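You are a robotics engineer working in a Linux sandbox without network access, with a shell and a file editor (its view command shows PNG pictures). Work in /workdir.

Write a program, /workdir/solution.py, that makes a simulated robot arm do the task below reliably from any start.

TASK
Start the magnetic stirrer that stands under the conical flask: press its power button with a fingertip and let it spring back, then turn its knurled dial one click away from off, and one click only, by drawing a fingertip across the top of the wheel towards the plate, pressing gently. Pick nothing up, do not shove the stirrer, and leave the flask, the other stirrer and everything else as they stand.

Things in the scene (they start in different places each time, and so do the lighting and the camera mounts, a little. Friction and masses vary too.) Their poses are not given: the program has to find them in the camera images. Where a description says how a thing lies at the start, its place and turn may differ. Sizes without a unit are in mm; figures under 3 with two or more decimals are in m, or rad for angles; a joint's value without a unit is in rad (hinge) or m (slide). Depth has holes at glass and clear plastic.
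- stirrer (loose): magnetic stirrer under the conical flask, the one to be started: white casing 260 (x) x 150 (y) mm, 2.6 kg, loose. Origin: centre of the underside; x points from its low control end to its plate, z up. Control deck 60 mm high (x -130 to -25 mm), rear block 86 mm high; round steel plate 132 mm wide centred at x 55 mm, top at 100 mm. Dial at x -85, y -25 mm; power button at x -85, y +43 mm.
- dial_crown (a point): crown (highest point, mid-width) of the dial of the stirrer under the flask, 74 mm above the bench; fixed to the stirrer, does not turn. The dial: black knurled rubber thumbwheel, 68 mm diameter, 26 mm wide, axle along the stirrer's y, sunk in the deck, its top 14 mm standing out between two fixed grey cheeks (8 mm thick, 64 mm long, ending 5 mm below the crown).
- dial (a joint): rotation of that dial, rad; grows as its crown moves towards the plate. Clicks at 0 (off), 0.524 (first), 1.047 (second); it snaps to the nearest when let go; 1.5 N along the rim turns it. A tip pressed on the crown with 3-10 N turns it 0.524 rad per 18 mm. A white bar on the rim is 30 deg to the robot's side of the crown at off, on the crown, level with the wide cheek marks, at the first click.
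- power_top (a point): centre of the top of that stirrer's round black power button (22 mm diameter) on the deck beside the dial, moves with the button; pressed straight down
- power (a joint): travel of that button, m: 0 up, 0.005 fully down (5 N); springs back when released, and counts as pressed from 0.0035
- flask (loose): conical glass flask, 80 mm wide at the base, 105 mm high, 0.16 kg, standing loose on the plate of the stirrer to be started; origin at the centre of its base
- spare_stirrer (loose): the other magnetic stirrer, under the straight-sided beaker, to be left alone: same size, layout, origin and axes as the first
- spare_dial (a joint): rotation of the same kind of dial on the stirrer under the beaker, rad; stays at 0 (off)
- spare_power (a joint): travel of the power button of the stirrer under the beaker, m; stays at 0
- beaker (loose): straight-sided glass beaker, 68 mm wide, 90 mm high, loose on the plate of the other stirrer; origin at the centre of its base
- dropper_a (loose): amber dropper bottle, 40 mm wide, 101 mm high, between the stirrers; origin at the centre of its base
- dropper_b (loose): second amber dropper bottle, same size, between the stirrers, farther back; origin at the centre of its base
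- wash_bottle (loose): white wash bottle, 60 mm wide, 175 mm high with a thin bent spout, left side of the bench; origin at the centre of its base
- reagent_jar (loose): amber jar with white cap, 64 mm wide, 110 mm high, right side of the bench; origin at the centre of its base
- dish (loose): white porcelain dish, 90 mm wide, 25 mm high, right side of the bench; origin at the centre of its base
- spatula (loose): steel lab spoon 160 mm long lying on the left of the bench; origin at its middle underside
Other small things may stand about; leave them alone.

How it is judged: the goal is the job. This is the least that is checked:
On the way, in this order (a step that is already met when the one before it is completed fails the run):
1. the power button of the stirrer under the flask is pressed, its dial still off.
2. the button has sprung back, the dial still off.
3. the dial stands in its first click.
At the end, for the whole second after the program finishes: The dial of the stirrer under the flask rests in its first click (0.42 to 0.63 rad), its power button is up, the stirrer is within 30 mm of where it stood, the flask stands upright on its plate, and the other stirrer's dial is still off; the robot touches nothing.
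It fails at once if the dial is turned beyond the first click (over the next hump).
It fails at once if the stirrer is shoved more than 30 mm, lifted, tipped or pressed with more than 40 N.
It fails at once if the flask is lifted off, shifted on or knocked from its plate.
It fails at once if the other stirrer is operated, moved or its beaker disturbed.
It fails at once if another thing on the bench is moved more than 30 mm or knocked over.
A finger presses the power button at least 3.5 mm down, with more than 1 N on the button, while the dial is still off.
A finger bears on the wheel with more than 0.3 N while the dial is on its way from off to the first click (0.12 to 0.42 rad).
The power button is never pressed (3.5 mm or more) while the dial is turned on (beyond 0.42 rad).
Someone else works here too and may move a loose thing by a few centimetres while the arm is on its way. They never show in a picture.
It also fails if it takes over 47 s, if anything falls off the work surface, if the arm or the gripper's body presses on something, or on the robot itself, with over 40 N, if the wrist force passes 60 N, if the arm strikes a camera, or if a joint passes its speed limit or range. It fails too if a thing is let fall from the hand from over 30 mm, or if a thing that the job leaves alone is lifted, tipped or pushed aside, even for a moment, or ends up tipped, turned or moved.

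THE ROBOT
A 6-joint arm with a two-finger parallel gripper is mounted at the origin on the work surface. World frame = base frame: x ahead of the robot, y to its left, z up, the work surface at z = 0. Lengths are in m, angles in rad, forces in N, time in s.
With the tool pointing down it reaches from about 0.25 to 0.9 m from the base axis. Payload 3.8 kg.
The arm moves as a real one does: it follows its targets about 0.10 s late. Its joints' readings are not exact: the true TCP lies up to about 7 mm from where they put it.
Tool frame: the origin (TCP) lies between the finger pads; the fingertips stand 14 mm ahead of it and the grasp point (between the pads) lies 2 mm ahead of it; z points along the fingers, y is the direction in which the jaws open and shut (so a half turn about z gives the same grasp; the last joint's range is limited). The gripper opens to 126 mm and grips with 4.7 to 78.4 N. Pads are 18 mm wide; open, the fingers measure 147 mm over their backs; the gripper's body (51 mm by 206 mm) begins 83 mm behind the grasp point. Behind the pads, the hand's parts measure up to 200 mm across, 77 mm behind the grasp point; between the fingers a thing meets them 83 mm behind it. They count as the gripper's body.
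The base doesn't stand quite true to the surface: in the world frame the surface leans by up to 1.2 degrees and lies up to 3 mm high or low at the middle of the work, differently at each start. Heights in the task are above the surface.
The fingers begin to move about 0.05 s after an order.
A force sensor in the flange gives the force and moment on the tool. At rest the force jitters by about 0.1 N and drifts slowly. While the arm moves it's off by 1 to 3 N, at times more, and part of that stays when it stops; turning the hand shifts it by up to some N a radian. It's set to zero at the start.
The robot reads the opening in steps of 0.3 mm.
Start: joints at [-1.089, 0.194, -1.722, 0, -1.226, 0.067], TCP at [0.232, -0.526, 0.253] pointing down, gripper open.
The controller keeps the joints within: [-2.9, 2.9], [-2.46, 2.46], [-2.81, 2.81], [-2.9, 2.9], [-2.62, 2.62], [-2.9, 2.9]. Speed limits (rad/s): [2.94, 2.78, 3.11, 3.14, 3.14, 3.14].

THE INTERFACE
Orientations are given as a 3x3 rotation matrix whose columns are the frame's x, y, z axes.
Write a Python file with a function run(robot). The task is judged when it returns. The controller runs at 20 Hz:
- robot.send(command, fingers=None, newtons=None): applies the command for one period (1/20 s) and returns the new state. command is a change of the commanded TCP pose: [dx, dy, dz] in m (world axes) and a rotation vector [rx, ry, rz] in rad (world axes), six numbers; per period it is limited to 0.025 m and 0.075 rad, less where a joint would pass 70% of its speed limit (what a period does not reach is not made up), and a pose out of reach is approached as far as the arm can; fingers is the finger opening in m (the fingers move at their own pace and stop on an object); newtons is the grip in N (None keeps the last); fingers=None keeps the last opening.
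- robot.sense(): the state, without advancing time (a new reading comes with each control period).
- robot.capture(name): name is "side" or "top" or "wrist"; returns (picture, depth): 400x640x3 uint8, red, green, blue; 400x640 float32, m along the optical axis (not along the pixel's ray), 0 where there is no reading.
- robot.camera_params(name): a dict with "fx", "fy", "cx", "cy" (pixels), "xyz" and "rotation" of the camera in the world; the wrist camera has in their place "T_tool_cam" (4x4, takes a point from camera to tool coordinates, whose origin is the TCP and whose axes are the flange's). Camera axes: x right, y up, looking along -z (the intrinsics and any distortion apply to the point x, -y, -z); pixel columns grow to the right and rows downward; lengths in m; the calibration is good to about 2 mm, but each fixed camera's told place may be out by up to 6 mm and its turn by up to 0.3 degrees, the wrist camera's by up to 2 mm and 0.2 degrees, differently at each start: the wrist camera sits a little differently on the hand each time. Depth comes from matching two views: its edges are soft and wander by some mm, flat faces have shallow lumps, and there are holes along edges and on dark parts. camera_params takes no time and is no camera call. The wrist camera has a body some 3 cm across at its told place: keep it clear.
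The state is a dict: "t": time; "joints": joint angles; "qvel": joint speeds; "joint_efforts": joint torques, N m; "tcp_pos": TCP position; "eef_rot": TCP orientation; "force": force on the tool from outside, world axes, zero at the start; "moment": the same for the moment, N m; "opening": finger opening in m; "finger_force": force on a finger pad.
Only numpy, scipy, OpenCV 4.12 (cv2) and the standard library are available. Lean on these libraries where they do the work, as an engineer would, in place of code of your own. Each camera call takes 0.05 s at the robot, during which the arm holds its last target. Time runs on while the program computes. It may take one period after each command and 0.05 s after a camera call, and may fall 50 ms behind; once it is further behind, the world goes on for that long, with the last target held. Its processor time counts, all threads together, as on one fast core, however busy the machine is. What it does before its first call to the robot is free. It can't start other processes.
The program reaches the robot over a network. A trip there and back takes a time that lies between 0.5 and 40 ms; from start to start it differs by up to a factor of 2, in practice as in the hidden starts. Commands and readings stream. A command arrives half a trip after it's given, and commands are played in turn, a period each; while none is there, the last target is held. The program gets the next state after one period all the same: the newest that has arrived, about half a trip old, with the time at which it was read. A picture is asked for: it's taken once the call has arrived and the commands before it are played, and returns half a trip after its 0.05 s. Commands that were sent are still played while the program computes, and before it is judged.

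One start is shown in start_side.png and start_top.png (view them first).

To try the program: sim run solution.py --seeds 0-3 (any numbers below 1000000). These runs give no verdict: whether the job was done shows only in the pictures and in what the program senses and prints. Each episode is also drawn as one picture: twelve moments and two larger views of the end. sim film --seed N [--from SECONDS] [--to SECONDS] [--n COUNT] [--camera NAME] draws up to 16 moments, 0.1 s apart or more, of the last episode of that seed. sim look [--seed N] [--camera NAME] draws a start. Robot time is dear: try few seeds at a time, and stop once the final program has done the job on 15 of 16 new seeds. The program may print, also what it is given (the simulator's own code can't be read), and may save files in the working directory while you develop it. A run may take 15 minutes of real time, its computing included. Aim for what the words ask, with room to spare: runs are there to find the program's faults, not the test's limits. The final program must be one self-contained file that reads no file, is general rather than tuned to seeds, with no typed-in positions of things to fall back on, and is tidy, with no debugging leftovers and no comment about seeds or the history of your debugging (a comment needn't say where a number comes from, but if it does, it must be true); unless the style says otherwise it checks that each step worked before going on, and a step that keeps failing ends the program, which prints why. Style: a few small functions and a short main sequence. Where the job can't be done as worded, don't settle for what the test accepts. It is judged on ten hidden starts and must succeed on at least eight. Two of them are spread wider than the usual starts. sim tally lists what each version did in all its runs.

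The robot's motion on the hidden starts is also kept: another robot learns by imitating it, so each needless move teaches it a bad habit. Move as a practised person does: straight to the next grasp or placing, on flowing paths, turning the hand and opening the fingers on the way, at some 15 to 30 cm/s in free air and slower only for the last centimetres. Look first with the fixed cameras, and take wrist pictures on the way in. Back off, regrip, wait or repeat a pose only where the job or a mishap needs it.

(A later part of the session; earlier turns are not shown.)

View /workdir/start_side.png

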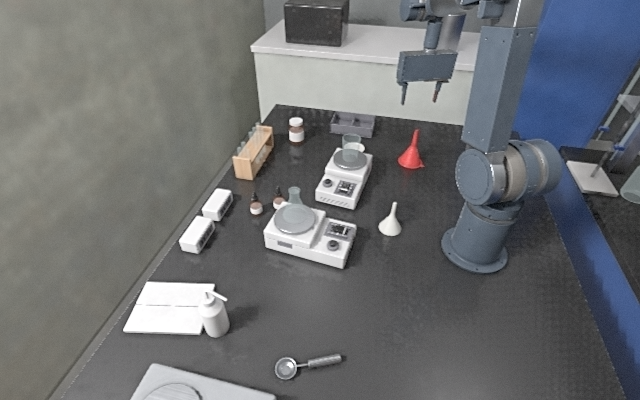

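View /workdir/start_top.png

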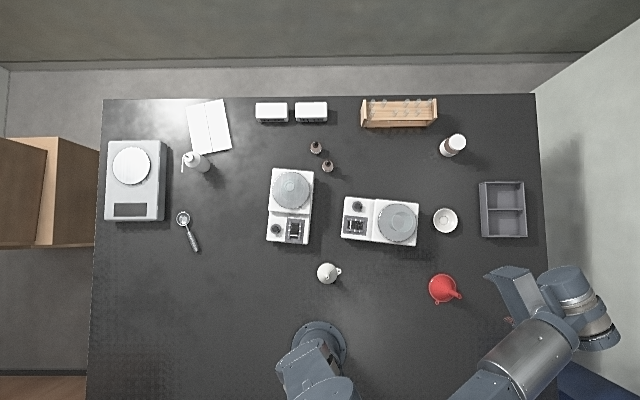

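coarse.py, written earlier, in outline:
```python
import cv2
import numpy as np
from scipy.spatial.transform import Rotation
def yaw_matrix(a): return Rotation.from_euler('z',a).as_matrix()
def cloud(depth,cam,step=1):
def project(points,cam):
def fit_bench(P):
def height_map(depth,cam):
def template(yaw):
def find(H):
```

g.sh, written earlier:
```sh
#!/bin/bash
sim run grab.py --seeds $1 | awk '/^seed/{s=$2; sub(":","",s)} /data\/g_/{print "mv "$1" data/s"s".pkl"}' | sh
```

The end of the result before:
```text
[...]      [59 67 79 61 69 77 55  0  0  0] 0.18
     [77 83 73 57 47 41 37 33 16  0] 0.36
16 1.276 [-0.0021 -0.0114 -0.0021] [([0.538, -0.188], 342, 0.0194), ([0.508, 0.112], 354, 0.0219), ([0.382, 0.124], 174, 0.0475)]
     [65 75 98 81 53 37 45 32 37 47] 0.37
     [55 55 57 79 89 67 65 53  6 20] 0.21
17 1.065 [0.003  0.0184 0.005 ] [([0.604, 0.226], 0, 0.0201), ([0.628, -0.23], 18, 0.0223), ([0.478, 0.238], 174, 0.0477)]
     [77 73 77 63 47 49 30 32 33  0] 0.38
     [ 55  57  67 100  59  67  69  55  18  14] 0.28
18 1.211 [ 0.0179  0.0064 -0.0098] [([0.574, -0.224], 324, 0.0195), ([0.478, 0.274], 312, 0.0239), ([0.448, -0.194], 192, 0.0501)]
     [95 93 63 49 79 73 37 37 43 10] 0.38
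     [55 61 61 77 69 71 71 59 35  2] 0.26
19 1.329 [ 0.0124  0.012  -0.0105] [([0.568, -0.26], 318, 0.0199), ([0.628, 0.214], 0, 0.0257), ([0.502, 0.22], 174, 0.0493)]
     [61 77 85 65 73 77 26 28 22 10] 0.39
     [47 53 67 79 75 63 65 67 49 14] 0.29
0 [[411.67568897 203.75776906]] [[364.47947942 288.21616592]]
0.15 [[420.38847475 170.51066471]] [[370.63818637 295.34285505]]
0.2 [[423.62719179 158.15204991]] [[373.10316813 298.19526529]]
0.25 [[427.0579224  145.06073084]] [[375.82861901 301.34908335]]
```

```bash
cd /workdir; cat coarse.py | sed '/^if __name__/,$d' > ex.py; cat >> ex.py <<'E'
import pickle,time
def run(robot):
    im,de=robot.capture('top'); cam=robot.camera_params('top')
    H,c=height_map(de,cam); o=find(H)[:2]
    g=np.mgrid[-.066:.066:.003,-.066:.066:.003].reshape(2,-1).T; g=g[np.hypot(*g.T)<.066]
    org=lambda p:np.append(p,p@c[:2]+c[2])
    p,a,_=max(o,key=lambda q:hole_share(de,cam,org(q[0])+yaw_matrix(q[1])@[.055,0,0]+np.column_stack([g,np.full(len(g),.1)])))
    O=org(p);R=yaw_matrix(a)
    s=robot.sense(); cur=[s['tcp_pos'].copy(),s['eef_rot'].copy()]
    Rt=R@np.diag([1,-1,-1]); log=[]; shots=[]
    def go(P,T):
        n=int(T*20); p0=cur[0]; rv=Rotation.from_matrix(Rt@cur[1].T).as_rotvec()
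        u=np.linspace(0,1,n+1); u=u*u*(3-2*u)
        for d in np.diff(u): log.append(robot.send(np.r_[(P-p0)*d,rv*d],fingers=0.))
        cur[:]=[P,Rt]
    go(cur[0]+[0.03,0,.07],1.2)
    b=O+R@[-.085,.02,0]
    go(np.r_[b[:2],.32],2.5)
    for z in (.24,.18,.14,.11):
        go(b+[0,0,z],.8); go(cur[0],.3)
        shots.append((robot.capture('wrist'),robot.sense(),cur[0]))
    pickle.dump(dict(shots=shots,log=log,O=O,a=a,c=c,wp=robot.camera_params('wrist')),open('/workdir/data/h_%d.pkl'%(abs(p[0]*1000)),'wb'))
    for _,s,P in shots: print(s['tcp_pos']-P,s['force'],s['opening'])
E
sim run ex.py --seeds 0-1; ls data/h*; python3 - <<'E'
import pickle,glob,cv2,numpy as np
rows=[]
for f in sorted(glob.glob('/workdir/data/h_*')):
    d=pickle.load(open(f,'rb'))
    rows.append(np.hstack([s[0][0][...,::-1] for s in d['shots'][1:]]))
    r=[]
    for s in d['shots'][1:]:
        de=s[0][1]; h=cv2.applyColorMap(np.clip((de-.12)/.25*255,0,255).astype(np.uint8),cv2.COLORMAP_TURBO); h[de==0]=0; r.append(h)
    rows.append(np.hstack(r))
cv2.imwrite('/workdir/v.png',np.vstack(rows))
E
```

View /workdir/v.png

```text
seed 0: ran (10.15 s, 0.49 s of it while the program computed)
  peaks (forces smoothed over 0.04 s; joint_speed as a share of its limit): {'wrist_N': 1.24, 'joint_speed': 0.41}
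  printed:
    [-0.00022115 -0.00041926  0.00029331] [-3.82874631 -0.09484875 -0.02125378] 0.000548
    [ 0.00015496 -0.00112574  0.00038522] [-3.58335421 -0.28062305 -0.02199004] 0.000548
    [ 0.00030168 -0.00122555  0.00061011] [-3.21576869 -0.23882369  0.07611407] 0.000548
    [ 0.00034376 -0.00111476  0.00073546] [-3.38091954 -0.02803695 -0.04829389] 0.000548
seed 1: ran (10.01 s, 0.35 s of it while the program computed)
  peaks (forces smoothed over 0.04 s; joint_speed as a share of its limit): {'wrist_N': 1.26, 'joint_speed': 0.47}
  printed:
    [ 0.00013296 -0.00026793  0.00020796] [1.12640876 5.87481957 0.28892413] 0.000548
    [ 0.00014435 -0.00028616  0.00038822] [0.6679236  5.85185915 0.11393036] 0.000548
    [ 0.00021922 -0.00028603  0.00057793] [1.01584685 5.67808827 0.34038292] 0.000548
    [ 9.05634580e-06 -9.44760081e-04  6.81196811e-04] [1.01796647 5.77445305 0.27713771] 0.000548
seed 0 drawn, picture: /workdir/pics/film_22_0.png
seed 1 drawn, picture: /workdir/pics/film_22_1.png
2 run
data/h_484.pkl
data/h_592.pkl
```

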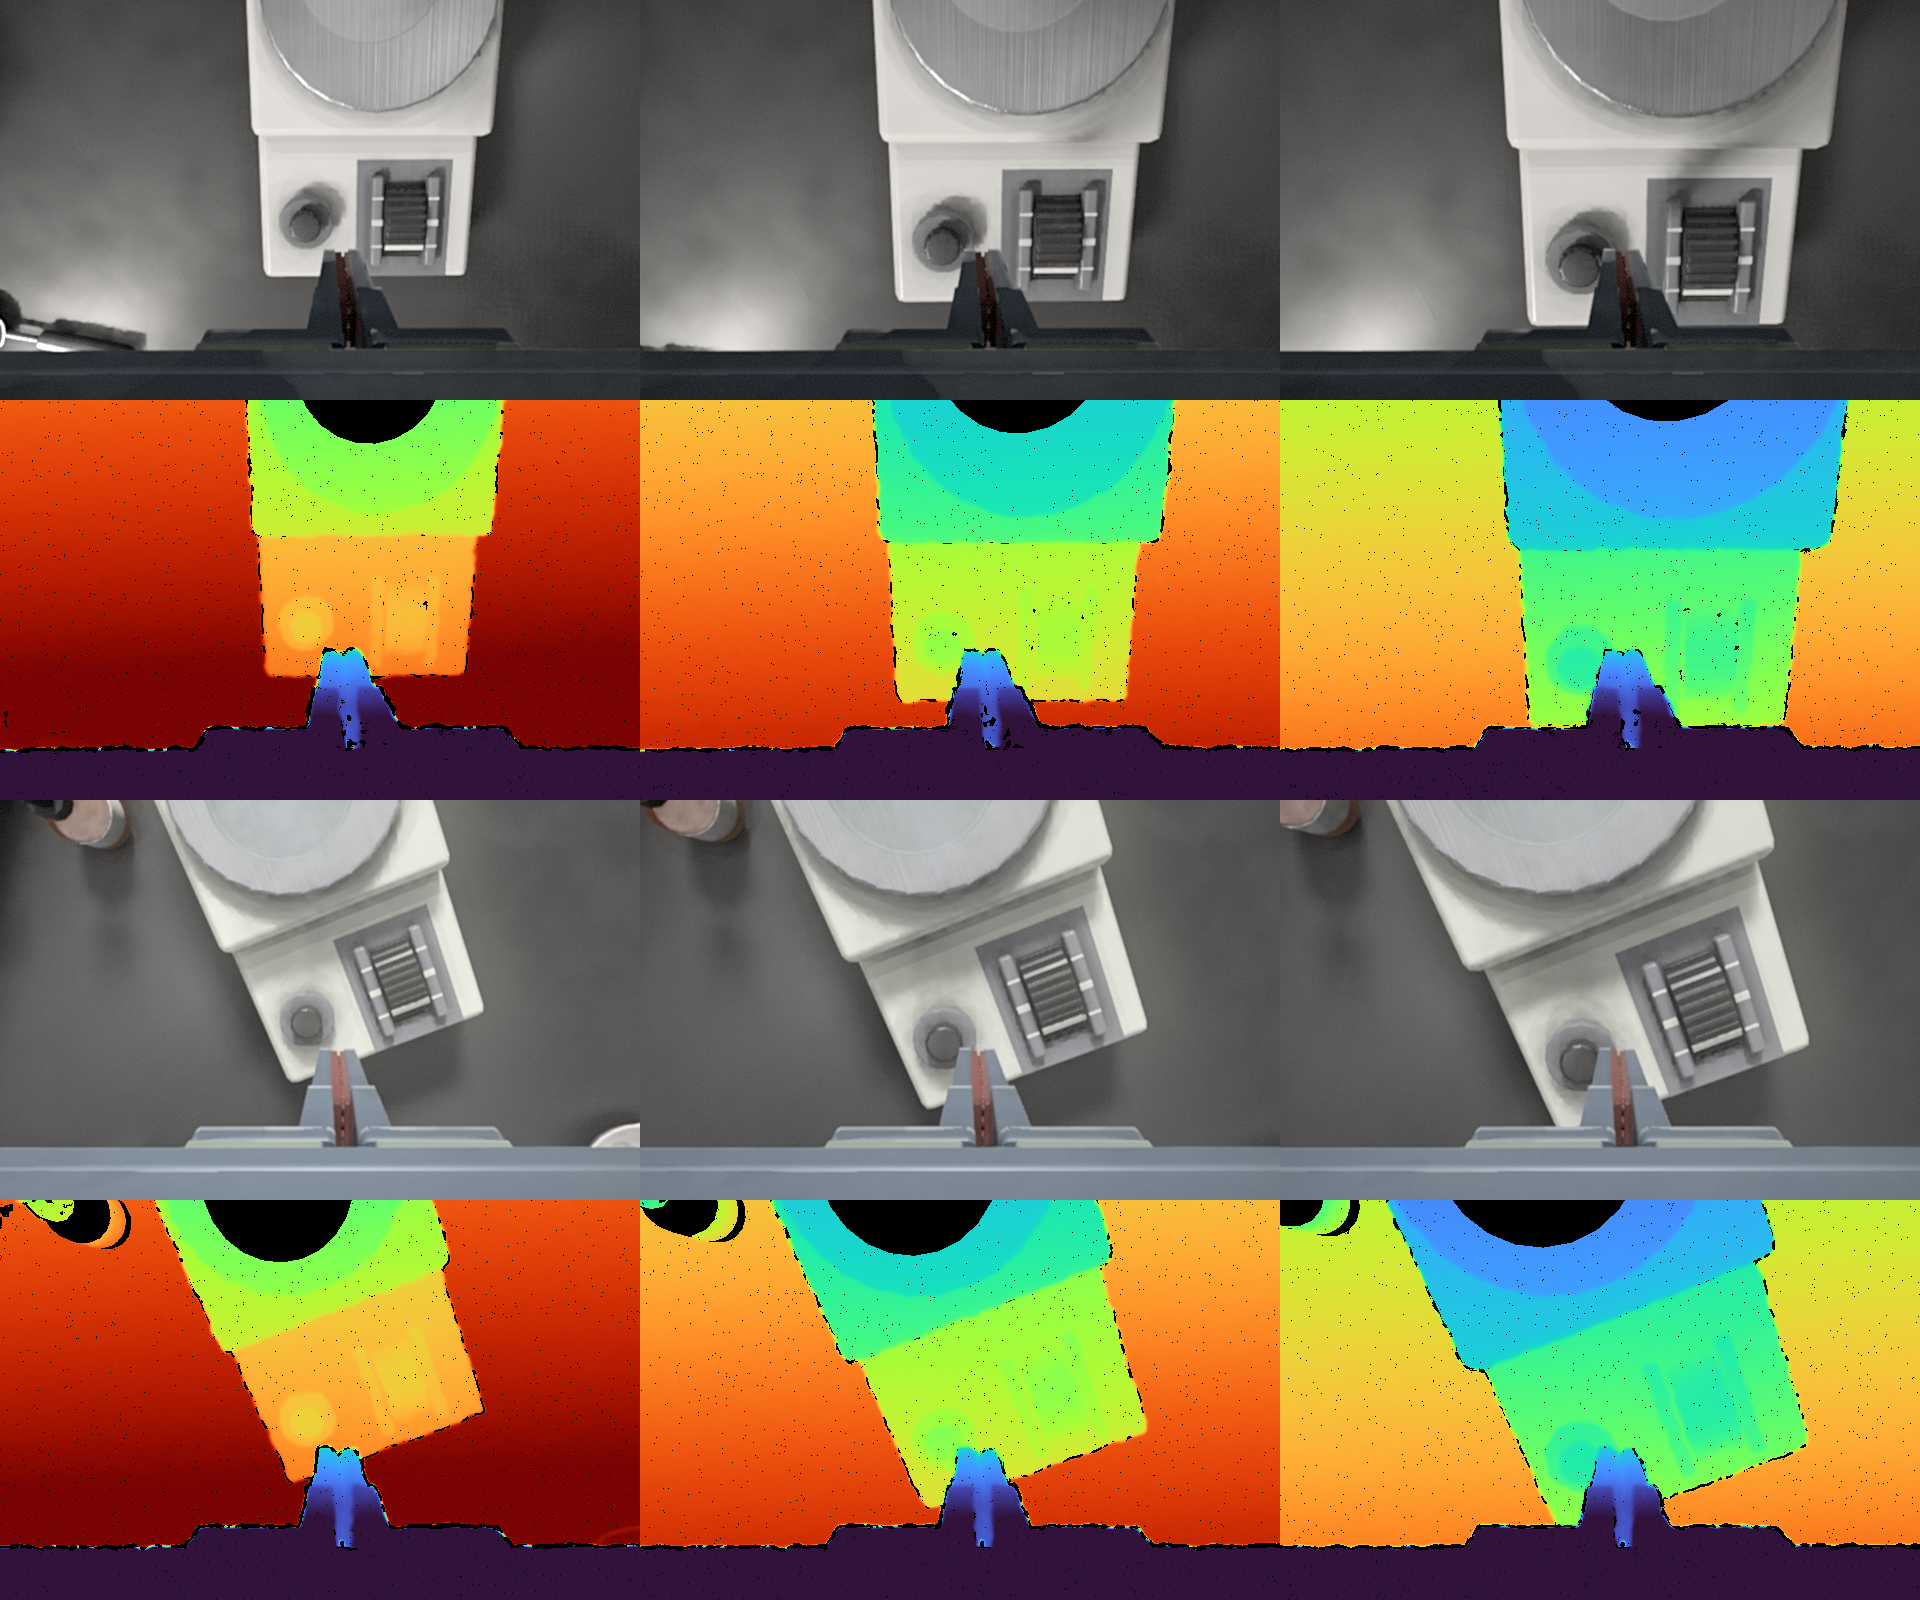

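```bash
cd /workdir; python3 - <<'E'
import pickle,glob,cv2,numpy as np
from coarse import *
rows=[]
for f in sorted(glob.glob('/workdir/data/h_*')):
    d=pickle.load(open(f,'rb')); r=[]
    for k in (0,2):
        (im,de),s,_=d['shots'][k]; T=d['wp']['T_tool_cam']
        cam=dict(d['wp'],xyz=s['tcp_pos']+s['eef_rot']@T[:3,3],rotation=s['eef_rot']@T[:3,:3])
        P=cloud(de,cam); col=im[de>0]
        P[:,2]-=P[:,:2]@d['c'][:2]+d['c'][2]; P[:,:2]-=d['O'][:2]; P=P@yaw_matrix(d['a'])
        ij=np.rint((np.array([.06,.12])-P[:,:2])/.001).astype(int); k=((ij>=0)&(ij<240)).all(1)&(P[:,2]<.11)
        H=np.zeros((240,240)); H[tuple(ij[k].T)]=P[k,2]; C=np.zeros((240,240,3),np.uint8); C[tuple(ij[k].T)]=col[k]
        h=cv2.applyColorMap(np.clip((H-.05)/.04*255,0,255).astype(np.uint8),cv2.COLORMAP_TURBO)
        r+=[cv2.resize(x,None,fx=2,fy=2,interpolation=0) for x in (C[...,::-1],h)]
    if '484' in f:
        np.set_printoptions(linewidth=250)
        for i in range(100,200,3): print(i,' '.join('%2d'%x for x in np.rint(H[i,40:200:3]*1000)))
    rows.append(np.hstack(r))
cv2.imwrite('/workdir/v.png',np.vstack(rows))
E
sim film --seed 1 --from 0 --to 6 --n 12 --camera top
```

View /workdir/v.png

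```text
100  0  0  0 51 57 57 56 56 56 57 57 58 57 58 57 58 57 56 57 56 58 58 56 56 55 56 56 57 57 57 57 56 56 57 57 56 57 57 56 56 56 57 58 57 58 57 57 57 57 56 57 57 53 47
103  0  0  0 51 56 56 56 56 56 57 58 57 57 57 58 57 56 57 56 56 58 57 57 57 57 57 56 58 57 57 58 56 56 57 57 57 56 56 57 57 57 57 57 56 56 57 55 56 57 57 57 56  0  0
106  0  0 39 47 55 56 56 57 56 57 56 55 57 57 56 57 58 57 57 56 57 57 57 56 57 58 57 58 55 58 58 56 58 57 57 56 57 57 57 57 57 57 59 57 57 55 58 57 58 56 57 57  0  0
109 11 22  0 49 55 56 56 56 56 57 56 57 57 56 57 57 57 57 56 56 58 57 56 57 58 58 57 56 57 56 57 58 55 57 56 57 56 58 56 58 58 57 58 57 57 56 56 57 57 57 57 56 52 45
112  0  0  0 48 56 57 56 56 58 57 56 57 57 56 57 57 56 56 56 56 57 57 56 58 56 56 57 57 57 56 57 58 58 57 58 57 57 58 58 58 56 56 58 56 59 56 56 57 58 56 57 56 50  0
115  9  0  0  0 55 57 56 56 55 56 57 58 56 57 56 58 58 57 56 56 57 58 57 56 56 57 56 57 57 59 57 59 58 58 57 57 58 58 59 57 57 58 57 58 57 57 57 58 56 59 56 56  0  0
118  0  0  0  0 55 56 55 57 56 56 56 56 56 57 56 57 56 56 56 57 55 58 57 57 58 57 57 57 57 57 58 57 57 57 57 58 57 57 57 58 58 59 58 58 58 57 59 57 58 56 56 57 51  0
121  0  0 34  0 55 57 57 56 57 57 56 57 56 57 57 57 56 57 55 57 57 57 56 57 57 57 57 57 58 57 58 57 57 57 57 57 57 56 58 57 58 59 59 57 58 58 57 58 56 57 57 56 52 46
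124  0 21  0  0 55 57 56 56 56 57 56 57 56 56 56 57 57 57 57 57 57 56 57 57 56 57 58 57 57 64 65 63 59 57 58 57 58 57 57 57 58 61 66 66 61 57 57 57 57 57 57 56 52  0
127  7 18  0  0 55 56 57 57 56 57 57 57 57 56 56 57 57 56 57 56 57 57 58 57 56 57 57 58 58 64 65 64 58 58 58 58 58 59 58 59 57 62 66 65 61 58 59 58 56 56 57 56 53  0
130  7  0  0  0 55 57 60 57 57 57 54 57 57 57 57 57 56 56 56 57 57 57 58 58 57 57 59 58 58 65 66 64 60 60 60 60 61 62 61 60 61 63 66 66 62 58 57 57 57 58 56 57  0  0
133  8  0  0 47 56 58 57 57 57 57 57 58 57 56 57 58 57 57 56 58 57 56 57 57 56 57 59 57 57 65 66 64 64 63 63 64 65 65 63 64 63 64 66 65 63 59 58 57 56 57 57 56  0  0
136  0  0 34 48 56 57 56 56 57 56 57 56 58 60 60 58 57 56 56 56 56 57 58 58 56 56 57 58 59 65 66 63 66 65 65 65 66 66 65 65 67 63 67 66 62 59 58 58 57  0 57 57  0 45
139  0 20  0 47 55 57 57 56 56 58 61 68 69 68 69 69 68 57 56 57 58 56 57 57 58 56 58 57 57 65 66 62 67 68 68 68 68 68 69 67 68 65 66 65 61  0 58 58 58 57 57 56  0  0
142  6  0 34 47 55 57 57 56 57 66 69 69 69 69 69 69 69 69 67 58 57 58 57 57 57 57 57 57 57 65 66 64 66 70 69 69 70 69 69 69 70 66 65 66 61 58 59 59 57 57 57 57 54 49
145  0  0  0 50 56 56 57 55 62 68 69 69 76 76 78 77 70 68 69 62 57 57 57 56 57 56 57 57 58 64  0 63 66 70 70 71 69 70 70 71 70 67 66 67 63 59 57 58 57 58 57 57 53 48
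148  0  0  0 50 55 56 57 57 65 70 69 78 77 78 77 77 77 68 69 68 58 57 57 56 58 56 58 58 57 65 67 64 70 71 72 71 71 71 71 70 70 67 67 65 62 59 57 57 57 57 58 56  0  0
151  0  0  0 48 56 57 56 58 66 69 74 78 78 78 78 78 78 73 68 68 59 57 57 57  0 57 57 58 59 65 66 64 70 70 70 71 70 71 71 71 71 66 66 65 61 58 58 58 58 56 57 56 53  0
154 12  0  0 49 56 57 56 58 66 68 72 78 78 79 78 79 78 76 69 77 60 57 57 57 58 57 58 58 57 65 66 63 68 72 73 71 72 70 71 71 71 67 67 65 62 59 57 57 57 57 58 56  0  0
157 13  0  0 47 56 56 57 58 68 69 75 78 78 79 78 78 78 95  0  0 58 56 56 57 68 56 58 56 57 66 65 65 68 71 71 71 70 72 72 71 72 67 66 66 62 57 57 57 58 57 58 57  0  0
160  0  0  0  0 55 57 56 59 68 68 72 76 77 78 77 78 77  0  0  0  0 57 58 58 59 69 58 58 57 65 66 64 59 71 71 71 71 71 72 71 71 65 66 65 60 58 58 58 57 58 58 57 53  0
163  0  0 34 46 54 56 58 59 66 68 70 72  0 78 77 76 74  0  0  0  0  0  0  0  0  0 85 57 58 66 66 64 62 70 70 71 70 70 71 70 70  0 65 66 61 58 58 59 57 57 56 57  0  0
166  0  0  0  0 53 57 56 56 62 67 69 69 71  0  0 72  0  0  0  0  0  0  0  0  0  0  0 58 58 67 66 65 67 70 68 70 71 69 70 70 69 66 65 65 62 59 59 58 57 58 58 56  0  0
169  0  0  0  0  0 56 56 56 60 62 65 68 69 70 70 70 69  0  0  0  0  0  0  0  0  0  0 58 59 66 66 64 67 67 67 68 69 68 69 68 67 67 67 65 61 58 58 58 57 58 57 57  0 48
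172  0  0  0 45 55 56 56 58 58 61 62 66 67 68 68 67 66  0  0  0  0  0  0  0  0  0  0 79 59 67 65 62 65 66 67 66 67 67 66 67 66 66 66 66  0 57 57 57 57 57 57 57 53  0
175  0  0  0 46 55 58 58 56 57 57 59 61 63 65 63  0 62  0  0  0  0  0  0  0  0  0  0  0 59 67 66 61 63 64 65 64 65  0 64 64 64 66 67 65 63 57 58 57 57 58 57 56 52  0
178  6  0  0 44 56 56 56 57 56 57 57 58  0 60  0 59 68  0  0  0  0  0  0  0  0  0  0  0 58 66 67 65 60 62  0  0 62 62 62  0 62 66 67 65 62 58 57 57 57 56 58 57 53  0
181  0  0  0 44 57 56 57 57 57 57 57 57 57 57  0 57  0  0  0  0  0  0  0  0  0  0  0  0  0 65 66 64 59 59 59 59 58 59 60 60 59 59 67 66 62 58 58  0 57  0 57 57 53  0
184  5  0  0  0 56 57 57 57 57 58 56 57 56 58 57 99  0  0  0  0  0  0  0  0  0  0  0  0  0  0  0 64 58 58 57 57 57 57 57 58 57 57 66 65 62 57 58 56 57 58 58 57  0  0
187  0  0 36  0 56 58 57 58 57 57 57 57 57 58 57 58  0  0  0  0  0  0  0  0  0  0  0  0  0  0  0 61 58 58 58 58 58 58 57 58 58 59 63 61  0 58 58 58  0 58 58 58  0  0
190  0  0 37  0 55 58 56 58 57 57 57 58 57 57 57  0  0  0  0  0  0  0  0  0  0  0  0  0  0  0  0 57 58 58 58 57 59 59 57 58 58 58 59 59  0 58 58 58 57 58 58 57  0 47
193  5 23 33 45  0 58 57 57 58 56 56 56 56 57 57  0  0  0  0  0  0  0  0  0  0  0  0  0  0  0  0  0 58 58 58 57 58 59 58 58 57 57 59 58 58 58 58 57 58 58 57 58  0  0
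196  4 21  0 45 52  0 57 55  0  0 53 53  0 55 55  0  0  0  0  0  0  0  0  0  0  0  0  0  0  0  0  0  0 57 57 57  0 57 57  0 54  0  0 56  0  0 55  0  0  0 57 56 53  0
199  9  0  0  0  0  0  0  0  0 49 49 49  0 50  0  0  0  0  0  0  0  0  0  0  0  0  0  0  0  0  0  0  0  0 51 51  0  0 51  0  0  0  0 52 51  0  0  0  0 51 52 52  0 48
picture: /workdir/pics/part_0_1.png
```

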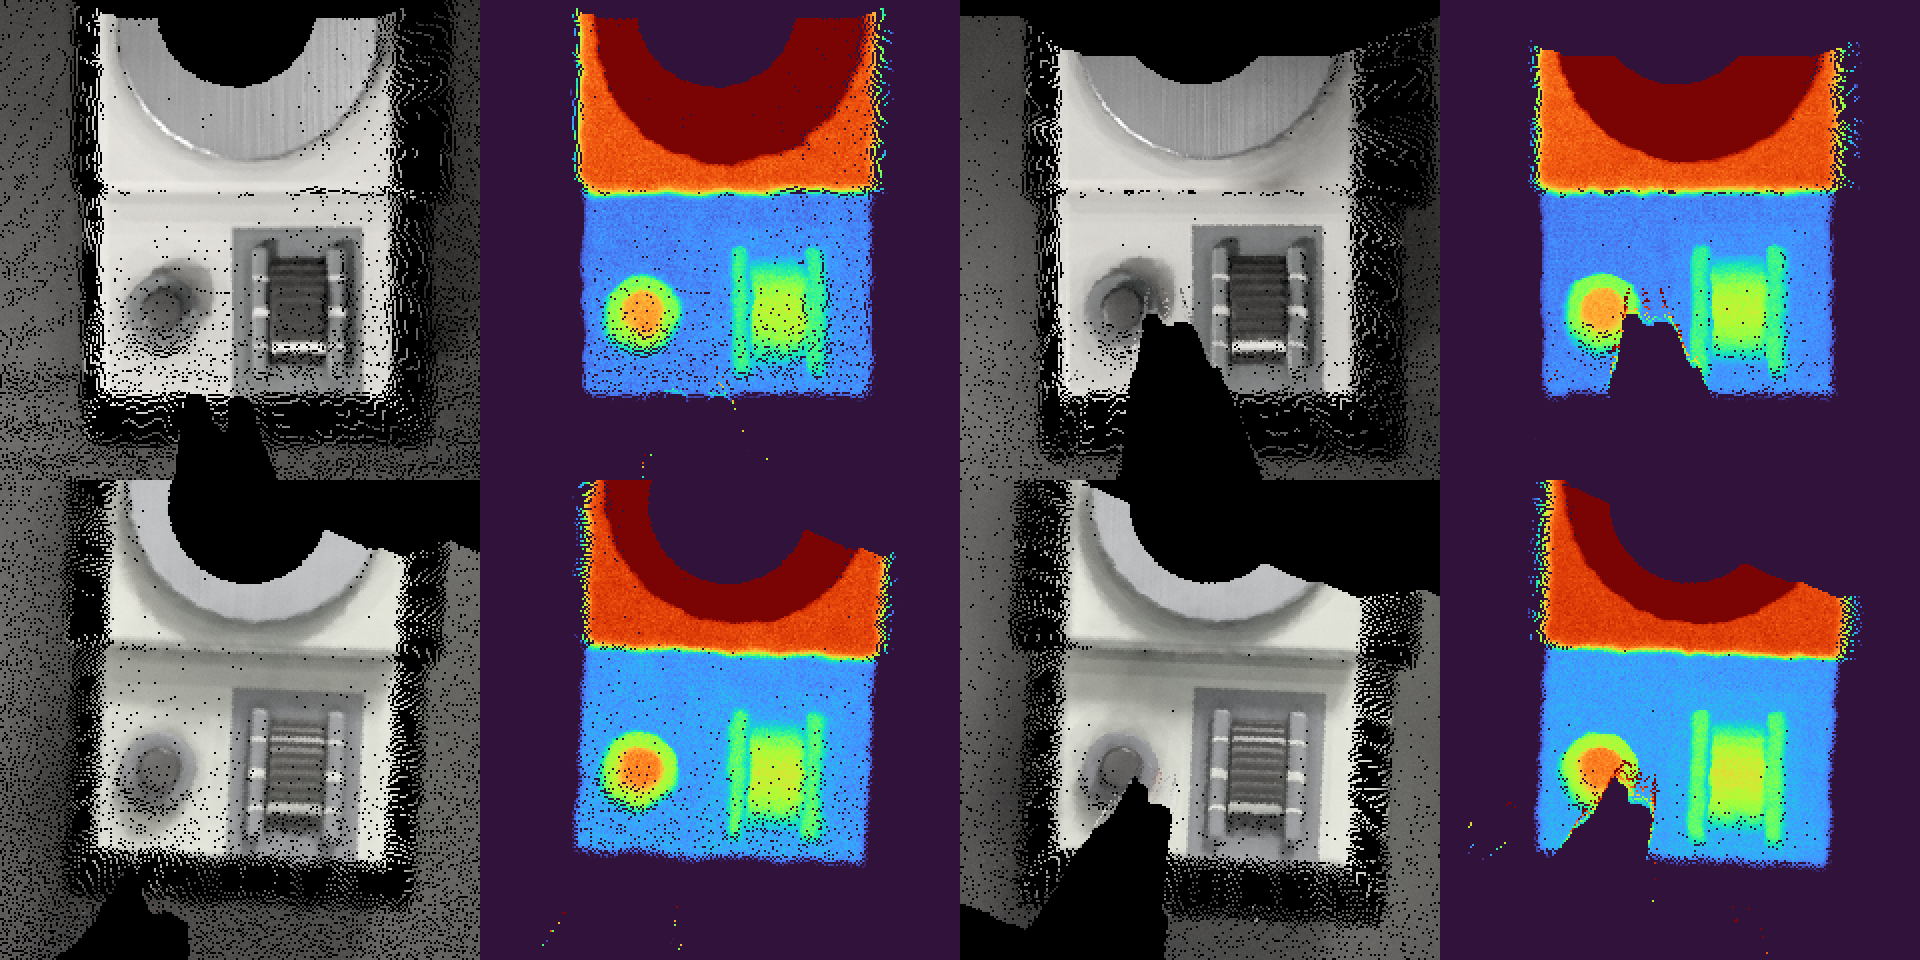

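```bash
cd /workdir; cat > solution.py <<'E'
"""Start the magnetic stirrer under the conical flask: press power, then roll the dial one click.

The fixed cameras find the stirrer, the wrist camera corrects its pose on the way in, and the
force sensor governs both touches. The shut fingers serve as the fingertip.
"""
from collections import namedtuple

import cv2
import numpy as np
from scipy.ndimage import gaussian_filter, map_coordinates
from scipy.optimize import least_squares
from scipy.spatial.transform import Rotation

cv2.setNumThreads(1)

PERIOD = 0.05
UP = np.array([0.0, 0.0, 1.0])
TIP_LENGTH = 0.014                        # fingertips ahead of the TCP
BODY_HALF = np.array([0.026, 0.103])      # gripper body, along tool x and y
TRAVEL_HEIGHT = 0.30                      # fingertips pass above tall glassware

# Points of a stirrer, in its own frame.
BUTTON = np.array([-0.085, 0.043, 0.081])
CROWN = np.array([-0.085, -0.025, 0.074])
PLATE = np.array([0.055, 0.0, 0.100])
WHEEL_RADIUS = 0.034
CLICK = 0.524

PRESS_FORCE = 8.0
ROLL_FORCE = 5.5
TRIES = 3

View = namedtuple("View", "picture depth camera")


class StepFailed(Exception):
    """A step did not work, and the job cannot go on."""


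class Pose(namedtuple("Pose", "origin yaw bench")):
    """Pose of a stirrer; bench is the rotation that leans the world's z onto the bench normal."""

    @property
    def axes(self):
        return self.bench @ about_z(self.yaw)

    def to_world(self, points):
        return points @ self.axes.T + self.origin

    def to_local(self, points):
        return (points - self.origin) @ self.axes

    def shifted(self, x, y, z, yaw):
        return Pose(self.to_world(np.array([x, y, z])), self.yaw + yaw, self.bench)


def about_z(angle):
    return Rotation.from_rotvec(angle * UP).as_matrix()


def grid(*axes):
    return np.stack(np.meshgrid(*axes, indexing="ij"), axis=-1)


# ---------------------------------------------------------------- cameras

def fixed_view(robot, name):
    return View(*robot.capture(name), robot.camera_params(name))


def wrist_view(robot):
    picture, depth = robot.capture("wrist")
    state, camera = robot.sense(), dict(robot.camera_params("wrist"))
    mount = np.asarray(camera["T_tool_cam"])
    camera["xyz"] = state["tcp_pos"] + state["eef_rot"] @ mount[:3, 3]
    camera["rotation"] = state["eef_rot"] @ mount[:3, :3]
    return View(picture, depth, camera)


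def cloud(view, stride=1, nearest=0.0):
    """World points of the pixels that have a depth beyond `nearest`."""
    cam = view.camera
    v, u = stride * np.array(np.nonzero(view.depth[::stride, ::stride] > nearest))
    rays = np.column_stack([(u - cam["cx"]) / cam["fx"], (cam["cy"] - v) / cam["fy"], -np.ones(len(u))])
    return (rays * view.depth[v, u, None]) @ np.transpose(cam["rotation"]) + cam["xyz"]


def sample(image, camera, points, order=0):
    """The image's values at the pixels of world points, and the depths of those points."""
    x, y, z = np.moveaxis((points - camera["xyz"]) @ camera["rotation"], -1, 0)
    pixels = [camera["cy"] + camera["fy"] * y / z, camera["cx"] - camera["fx"] * x / z]
    return map_coordinates(image, pixels, order=order, mode="nearest"), -z


# ---------------------------------------------------------------- the stirrer's shape

def stirrer_height(x, y):
    """Height of a stirrer's upper surface at (x, y) in its own frame; 0 beside it."""
    along, across = np.abs(x - CROWN[0]), np.abs(y - CROWN[1])
    from_button = np.hypot(x - BUTTON[0], y - BUTTON[1])
    wheel = CROWN[2] - WHEEL_RADIUS + np.sqrt(np.maximum(WHEEL_RADIUS ** 2 - along ** 2, 0))
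    parts = [
        ((np.abs(x) > 0.130) | (np.abs(y) > 0.075), 0.0),
        (np.hypot(x - PLATE[0], y) < 0.066, PLATE[2]),
        (x > -0.025, 0.086),
        (from_button < 0.011, BUTTON[2]),
        (from_button < 0.019, 0.072),
        (across < 0.013, np.maximum(wheel, 0.060)),
        ((np.abs(across - 0.019) < 0.004) & (along < 0.032), 0.069),
    ]
    return np.select(*zip(*parts), default=0.060)


RELIEF_MM = np.arange(-200, 201)
RELIEF = gaussian_filter(stirrer_height(*np.meshgrid(RELIEF_MM / 1000, RELIEF_MM / 1000, indexing="ij")), 1.5)


def relief_error(local, order=1):
    """How far points in the stirrer's frame lie above its softened upper surface."""
    index = np.moveaxis(local[..., :2], -1, 0) * 1000 - RELIEF_MM[0]
    return local[..., 2] - map_coordinates(RELIEF, index, order=order)


def fit_stirrer(points, guess):
    """Fit the relief to points round a guess that may be some centimetres and degrees out.

    Returns the pose and the share of the points over the casing that agree with it.
    """
    local = guess.to_local(points)
    local = local[(np.abs(local[:, 0]) < 0.19) & (np.abs(local[:, 1]) < 0.14) & (local[:, 2] < 0.112)]
    if len(local) < 300:
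        return guess, 0.0
    local = np.random.default_rng(0).permutation(local)[:3000]

    steps = np.arange(-0.06, 0.061, 0.01)
    shifts = grid(steps, steps, [0.0]).reshape(-1, 3)
    yaws = np.radians(np.arange(-21, 22, 7))
    moved = np.array([(local[:250] - shifts[:, None]) @ about_z(yaw) for yaw in yaws])
    cost = np.minimum(np.abs(relief_error(moved, order=0)), 0.025).sum(axis=-1)
    k, i = np.unravel_index(cost.argmin(), cost.shape)

    offset = np.append(shifts[i], yaws[k])
    for scale in (0.015, 0.003):
        offset = least_squares(lambda p: relief_error((local - p[:3]) @ about_z(p[3])), offset, loss="cauchy",
                               f_scale=scale, x_scale=[1, 1, 1, 10], ftol=1e-4, max_nfev=15).x
    local = (local - offset[:3]) @ about_z(offset[3])
    errors = relief_error(local[(np.abs(local[:, 0]) < 0.125) & (np.abs(local[:, 1]) < 0.07)])
    return guess.shifted(*offset), np.sum(np.abs(errors) < 0.006) / max(len(errors), 200)


# ---------------------------------------------------------------- survey with the fixed cameras

def fit_bench(points):
    """The bench as a pose at the foot of the robot."""
    design = np.column_stack([points[:, :2], np.ones(len(points))])
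    plane = np.zeros(3)
    for tolerance in (0.03, 0.012, 0.006):
        near = np.abs(points[:, 2] - design @ plane) < tolerance
        plane = np.linalg.lstsq(design[near], points[near, 2], rcond=None)[0]
    return Pose(plane[2] * UP, 0.0, Rotation.from_rotvec([plane[1], -plane[0], 0]).as_matrix())


def find_stirrers(top):
    """Both stirrers' poses, by matching their shape to a height map of the bench."""
    cell, half = 0.01, 17
    corner, shape = np.array([0.10, -0.70]), (85, 140)
    points = cloud(top)
    points = points[((points[:, :2] > corner) & (points[:, :2] < corner + cell * np.array(shape))).all(axis=1)]
    bench = fit_bench(points[::7])
    local = bench.to_local(points)
    index = np.clip((local[:, :2] - corner) // cell, 0, np.array(shape) - 1).astype(int)
    heights = np.zeros(shape, np.float32)
    heights[tuple(index.T)] = np.clip(local[:, 2], 0, 0.11)

    steps = cell * np.arange(-half, half + 1)
    yaws = np.radians(np.arange(-180, 180, 10))
    costs = []
    for yaw in yaws:
        x, y = np.moveaxis(grid(steps, steps) @ about_z(yaw)[:2, :2], -1, 0)
        mask = np.float32((np.abs(x) < 0.145) & (np.abs(y) < 0.09) & (np.hypot(x - PLATE[0], y) > 0.058))
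        costs.append(cv2.matchTemplate(heights, np.float32(stirrer_height(x, y)), cv2.TM_SQDIFF, mask=mask) / mask.sum())
    costs = np.array(costs)

    poses = []
    for _ in range(2):
        k, i, j = np.unravel_index(costs.argmin(), costs.shape)
        costs[:, max(i - 13, 0):i + 14, max(j - 13, 0):j + 14] = np.inf
        centre = corner + cell * (np.array([i, j]) + half + 0.5)
        pose, agreement = fit_stirrer(points, bench.shifted(*centre, 0.0, yaws[k]))
        if agreement > 0.5:
            poses.append(pose)
    return poses


def glass_radius(top, pose):
    """Radius of the largest disc without depth on the plate.

    From above, the flask hides its whole base; the open beaker leaves only a ring or crescent.
    """
    steps = np.arange(-0.08, 0.081, 0.002)
    points = pose.to_world(PLATE + grid(steps, steps, [0.0])[:, :, 0])
    holes, _ = sample(cv2.medianBlur(np.uint8(top.depth == 0), 3), top.camera, points)
    return 0.002 * cv2.distanceTransform(np.pad(holes, 1), cv2.DIST_L2, 5).max()


def tall_things(views, pose):
    """Places round the controls, in the stirrer's frame, where something reaches the gripper body's level."""
    steps = np.arange(-0.22, 0.221, 0.005)
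    places = grid(steps + BUTTON[0], steps, [0.145, 0.165]).reshape(-1, 3)
    hidden = np.ones(len(places), bool)
    for view in views:
        seen, distance = sample(cv2.medianBlur(view.depth, 3), view.camera, pose.to_world(places))
        hidden &= seen < distance + 0.01
    solid = pose.to_local(cloud(views[0]))
    solid = solid[(solid[:, 2] > 0.135) & (solid[:, 2] < 0.28) & (np.abs(solid - BUTTON) < 0.25).all(axis=1)]
    return np.vstack([places[hidden], solid])[:, :2]


def body_clearance(things, twist):
    """Least gap between tall things and the gripper body over the controls, at a twist from the stirrer's x."""
    gaps = [np.abs((things - spot[:2]) @ about_z(twist)[:2, :2]) - BODY_HALF for spot in (BUTTON, CROWN)]
    return np.linalg.norm(np.maximum(gaps, 0), axis=-1).min(initial=1.0)


def choose_twist(things):
    """The least twist of the hand from the stirrer's x that leaves the gripper body ample room."""
    twists = np.radians(np.arange(-60, 61, 5))
    return max(twists, key=lambda twist: min(body_clearance(things, twist), 0.06) - 0.01 * abs(twist))


def survey(robot):
    """The pose of the stirrer under the flask, and the hand's twist for working on it."""
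    for _ in range(TRIES):
        top, side = fixed_view(robot, "top"), fixed_view(robot, "side")
        pose = max(find_stirrers(top), key=lambda pose: glass_radius(top, pose), default=None)
        if pose is not None and glass_radius(top, pose) > 0.031:
            return pose, choose_twist(tall_things([top, side], pose))
    raise StepFailed("no stirrer with a conical flask on it was found")
E
cat > off.py <<'E'
import pickle,time,glob,sys
from solution import *
ims=[]
for s in range(20):
    d=pickle.load(open(f'data/s{s}.pkl','rb')); t=time.process_time()
    top=View(*d['top'],d['top_p']); side=View(*d['side'],d['side_p'])
    P=find_stirrers(top); r=[glass_radius(top,p) for p in P]; p=P[np.argmax(r)]
    th=tall_things([top,side],p); tw=choose_twist(th); t=time.process_time()-t
    print(s,round(t,2),np.round(r,3),[round(fit_stirrer(cloud(top),q)[1],2) for q in P],p.origin.round(3),round(np.degrees(p.yaw),1),'twist',round(np.degrees(tw)),round(body_clearance(th,0),3),round(body_clearance(th,tw),3))
    st=np.linspace(.28,-.28,380); G=p.to_world(grid(st-.05,st,[.1])[:,:,0])
    im=np.dstack([sample(top.picture[...,c],top.camera,G,1)[0] for c in (2,1,0)]).copy()
    px=lambda q:(int((.28-q[1])/.56*379),int((.23-q[0])/.56*379))
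    for q in th: cv2.circle(im,px(q),1,(0,0,255),-1)
    for sp in (BUTTON,CROWN): cv2.polylines(im,[np.array([px(sp[:2]+about_z(tw)[:2,:2]@(BODY_HALF*k)) for k in ((1,1),(1,-1),(-1,-1),(-1,1))])],True,(0,255,0))
    ims.append(im)
cv2.imwrite('v.png',np.vstack([np.hstack(ims[i*5:i*5+5]) for i in range(4)]))
for f in sorted(glob.glob('data/h_*')):
    d=pickle.load(open(f,'rb')); c=d['c']; g=Pose(d['O'],d['a'],Rotation.from_rotvec([c[1],-c[0],0]).as_matrix())
    for (im,de),s,_ in d['shots']:
        T=d['wp']['T_tool_cam'];v=View(im,de,dict(d['wp'],xyz=s['tcp_pos']+s['eef_rot']@T[:3,3],rotation=s['eef_rot']@T[:3,:3]))
        for off in ((0,0,0,0),(.04,-.035,.005,.25),(-.05,.03,-.005,-.3)):
            t=time.process_time(); p,a=fit_stirrer(cloud(v,4,.2),g.shifted(*off))
            print(p.to_world(BUTTON).round(4),round(np.degrees(p.yaw),1),round(a,2),round(time.process_time()-t,3),end=' | ')
        print()
E
OMP_NUM_THREADS=1 python3 off.py
```

View /workdir/v.png

```text
0 0.86 [0.038 0.014] [np.float64(0.89), np.float64(0.91)] [0.483 0.146 0.008] -37.2 twist 0 0.059 0.059
1 0.63 [0.038 0.014] [np.float64(0.83), np.float64(0.87)] [ 0.595 -0.135 -0.   ] 40.0 twist 0 0.064 0.064
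2 0.62 [0.038 0.017] [np.float64(0.83), np.float64(0.88)] [0.615 0.175 0.009] -0.0 twist 0 0.069 0.069
3 0.55 [0.015 0.038] [np.float64(0.89), np.float64(0.88)] [ 0.542 -0.289  0.003] 4.4 twist 0 0.074 0.074
4 0.6 [0.038 0.012] [np.float64(0.89), np.float64(0.9)] [ 0.55   0.168 -0.007] -24.9 twist 0 0.074 0.074
5 0.55 [0.038 0.02 ] [np.float64(0.77), np.float64(0.9)] [ 0.605 -0.165 -0.007] 10.0 twist 0 0.064 0.064
6 0.58 [0.018 0.038] [np.float64(0.91), np.float64(0.9)] [ 0.514  0.267 -0.001] -12.6 twist 0 0.054 0.054
7 0.64 [0.038 0.013] [np.float64(0.89), np.float64(0.9)] [ 0.528 -0.152 -0.009] -29.2 twist 0 0.065 0.065
8 0.57 [0.038 0.016] [np.float64(0.82), np.float64(0.89)] [ 0.615  0.165 -0.002] 10.0 twist 0 0.064 0.064
9 0.63 [0.038 0.014] [np.float64(0.89), np.float64(0.9)] [ 0.626 -0.147 -0.004] 19.0 twist 0 0.074 0.074
10 0.51 [0.013 0.037] [np.float64(0.9), np.float64(0.92)] [0.628 0.166 0.   ] -25.8 twist 0 0.054 0.054
11 0.44 [0.038 0.013] [np.float64(0.9), np.float64(0.87)] [ 0.563  0.149 -0.004] -31.9 twist 0 0.079 0.079
12 0.61 [0.02  0.038] [np.float64(0.82), np.float64(0.89)] [ 0.553 -0.163 -0.002] -3.3 twist 0 0.064 0.064
13 0.66 [0.038 0.016] [np.float64(0.91), np.float64(0.88)] [ 0.494 -0.159  0.002] -4.3 twist 0 0.084 0.084
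14 0.71 [0.013 0.038] [np.float64(0.87), np.float64(0.87)] [ 0.542 -0.197 -0.001] 17.0 twist 0 0.0 0.0
15 0.52 [0.037 0.012] [np.float64(0.89), np.float64(0.92)] [0.515 0.158 0.005] -28.5 twist 0 0.084 0.084
16 0.5 [0.038 0.014] [np.float64(0.88), np.float64(0.91)] [ 0.536 -0.189 -0.001] -19.8 twist 0 0.079 0.079
17 0.55 [0.038 0.017] [np.float64(0.82), np.float64(0.86)] [0.605 0.235 0.011] -0.0 twist 0 0.069 0.069
18 0.6 [0.037 0.017] [np.float64(0.81), np.float64(0.88)] [ 0.575 -0.225 -0.001] -30.0 twist 5 0.054 0.056
19 1.01 [0.02  0.037] [np.float64(0.9), np.float64(0.75)] [ 0.575 -0.255 -0.006] -50.0 twist 15 0.014 0.018
[0.4294 0.2303 0.0869] 324.1 1.0 0.074 | [0.4293 0.2302 0.0869] 324.2 1.0 0.081 | [0.4295 0.2299 0.0869] 324.2 0.99 0.076 | 
[0.43   0.2293 0.0868] 323.9 0.99 0.09 | [0.43   0.2296 0.0869] 324.0 0.99 0.083 | [0.4302 0.2298 0.0868] 324.1 0.99 0.091 | 
[0.4305 0.2299 0.0869] 324.0 0.99 0.062 | [0.4302 0.2296 0.0869] 324.0 0.99 0.061 | [0.4303 0.2298 0.0868] 324.0 0.99 0.063 | 
[0.4301 0.23   0.087 ] 323.8 0.99 0.074 | [0.4301 0.2299 0.0871] 323.8 0.99 0.066 | [0.4302 0.23   0.0868] 323.8 0.99 0.054 | 
[ 0.5015 -0.1593  0.0824] 42.0 0.92 0.075 | [ 0.5024 -0.1602  0.0802] 39.6 0.99 0.088 | [ 0.5025 -0.16    0.0806] 39.5 0.99 0.074 | 
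[ 0.5015 -0.1593  0.0824] 42.0 0.92 0.061 | [ 0.5025 -0.1602  0.0804] 39.5 1.0 0.077 | [ 0.5025 -0.1601  0.0807] 39.4 1.0 0.074 | 
[ 0.5026 -0.1604  0.0806] 39.4 0.99 0.059 | [ 0.5026 -0.1605  0.0804] 39.4 0.99 0.064 | [ 0.5027 -0.1604  0.0808] 39.4 0.99 0.067 | 
[ 0.5015 -0.1593  0.0824] 42.0 0.96 0.056 | [ 0.5025 -0.1607  0.0806] 39.4 0.99 0.068 | [ 0.5026 -0.1606  0.081 ] 39.5 0.99 0.07 |
```

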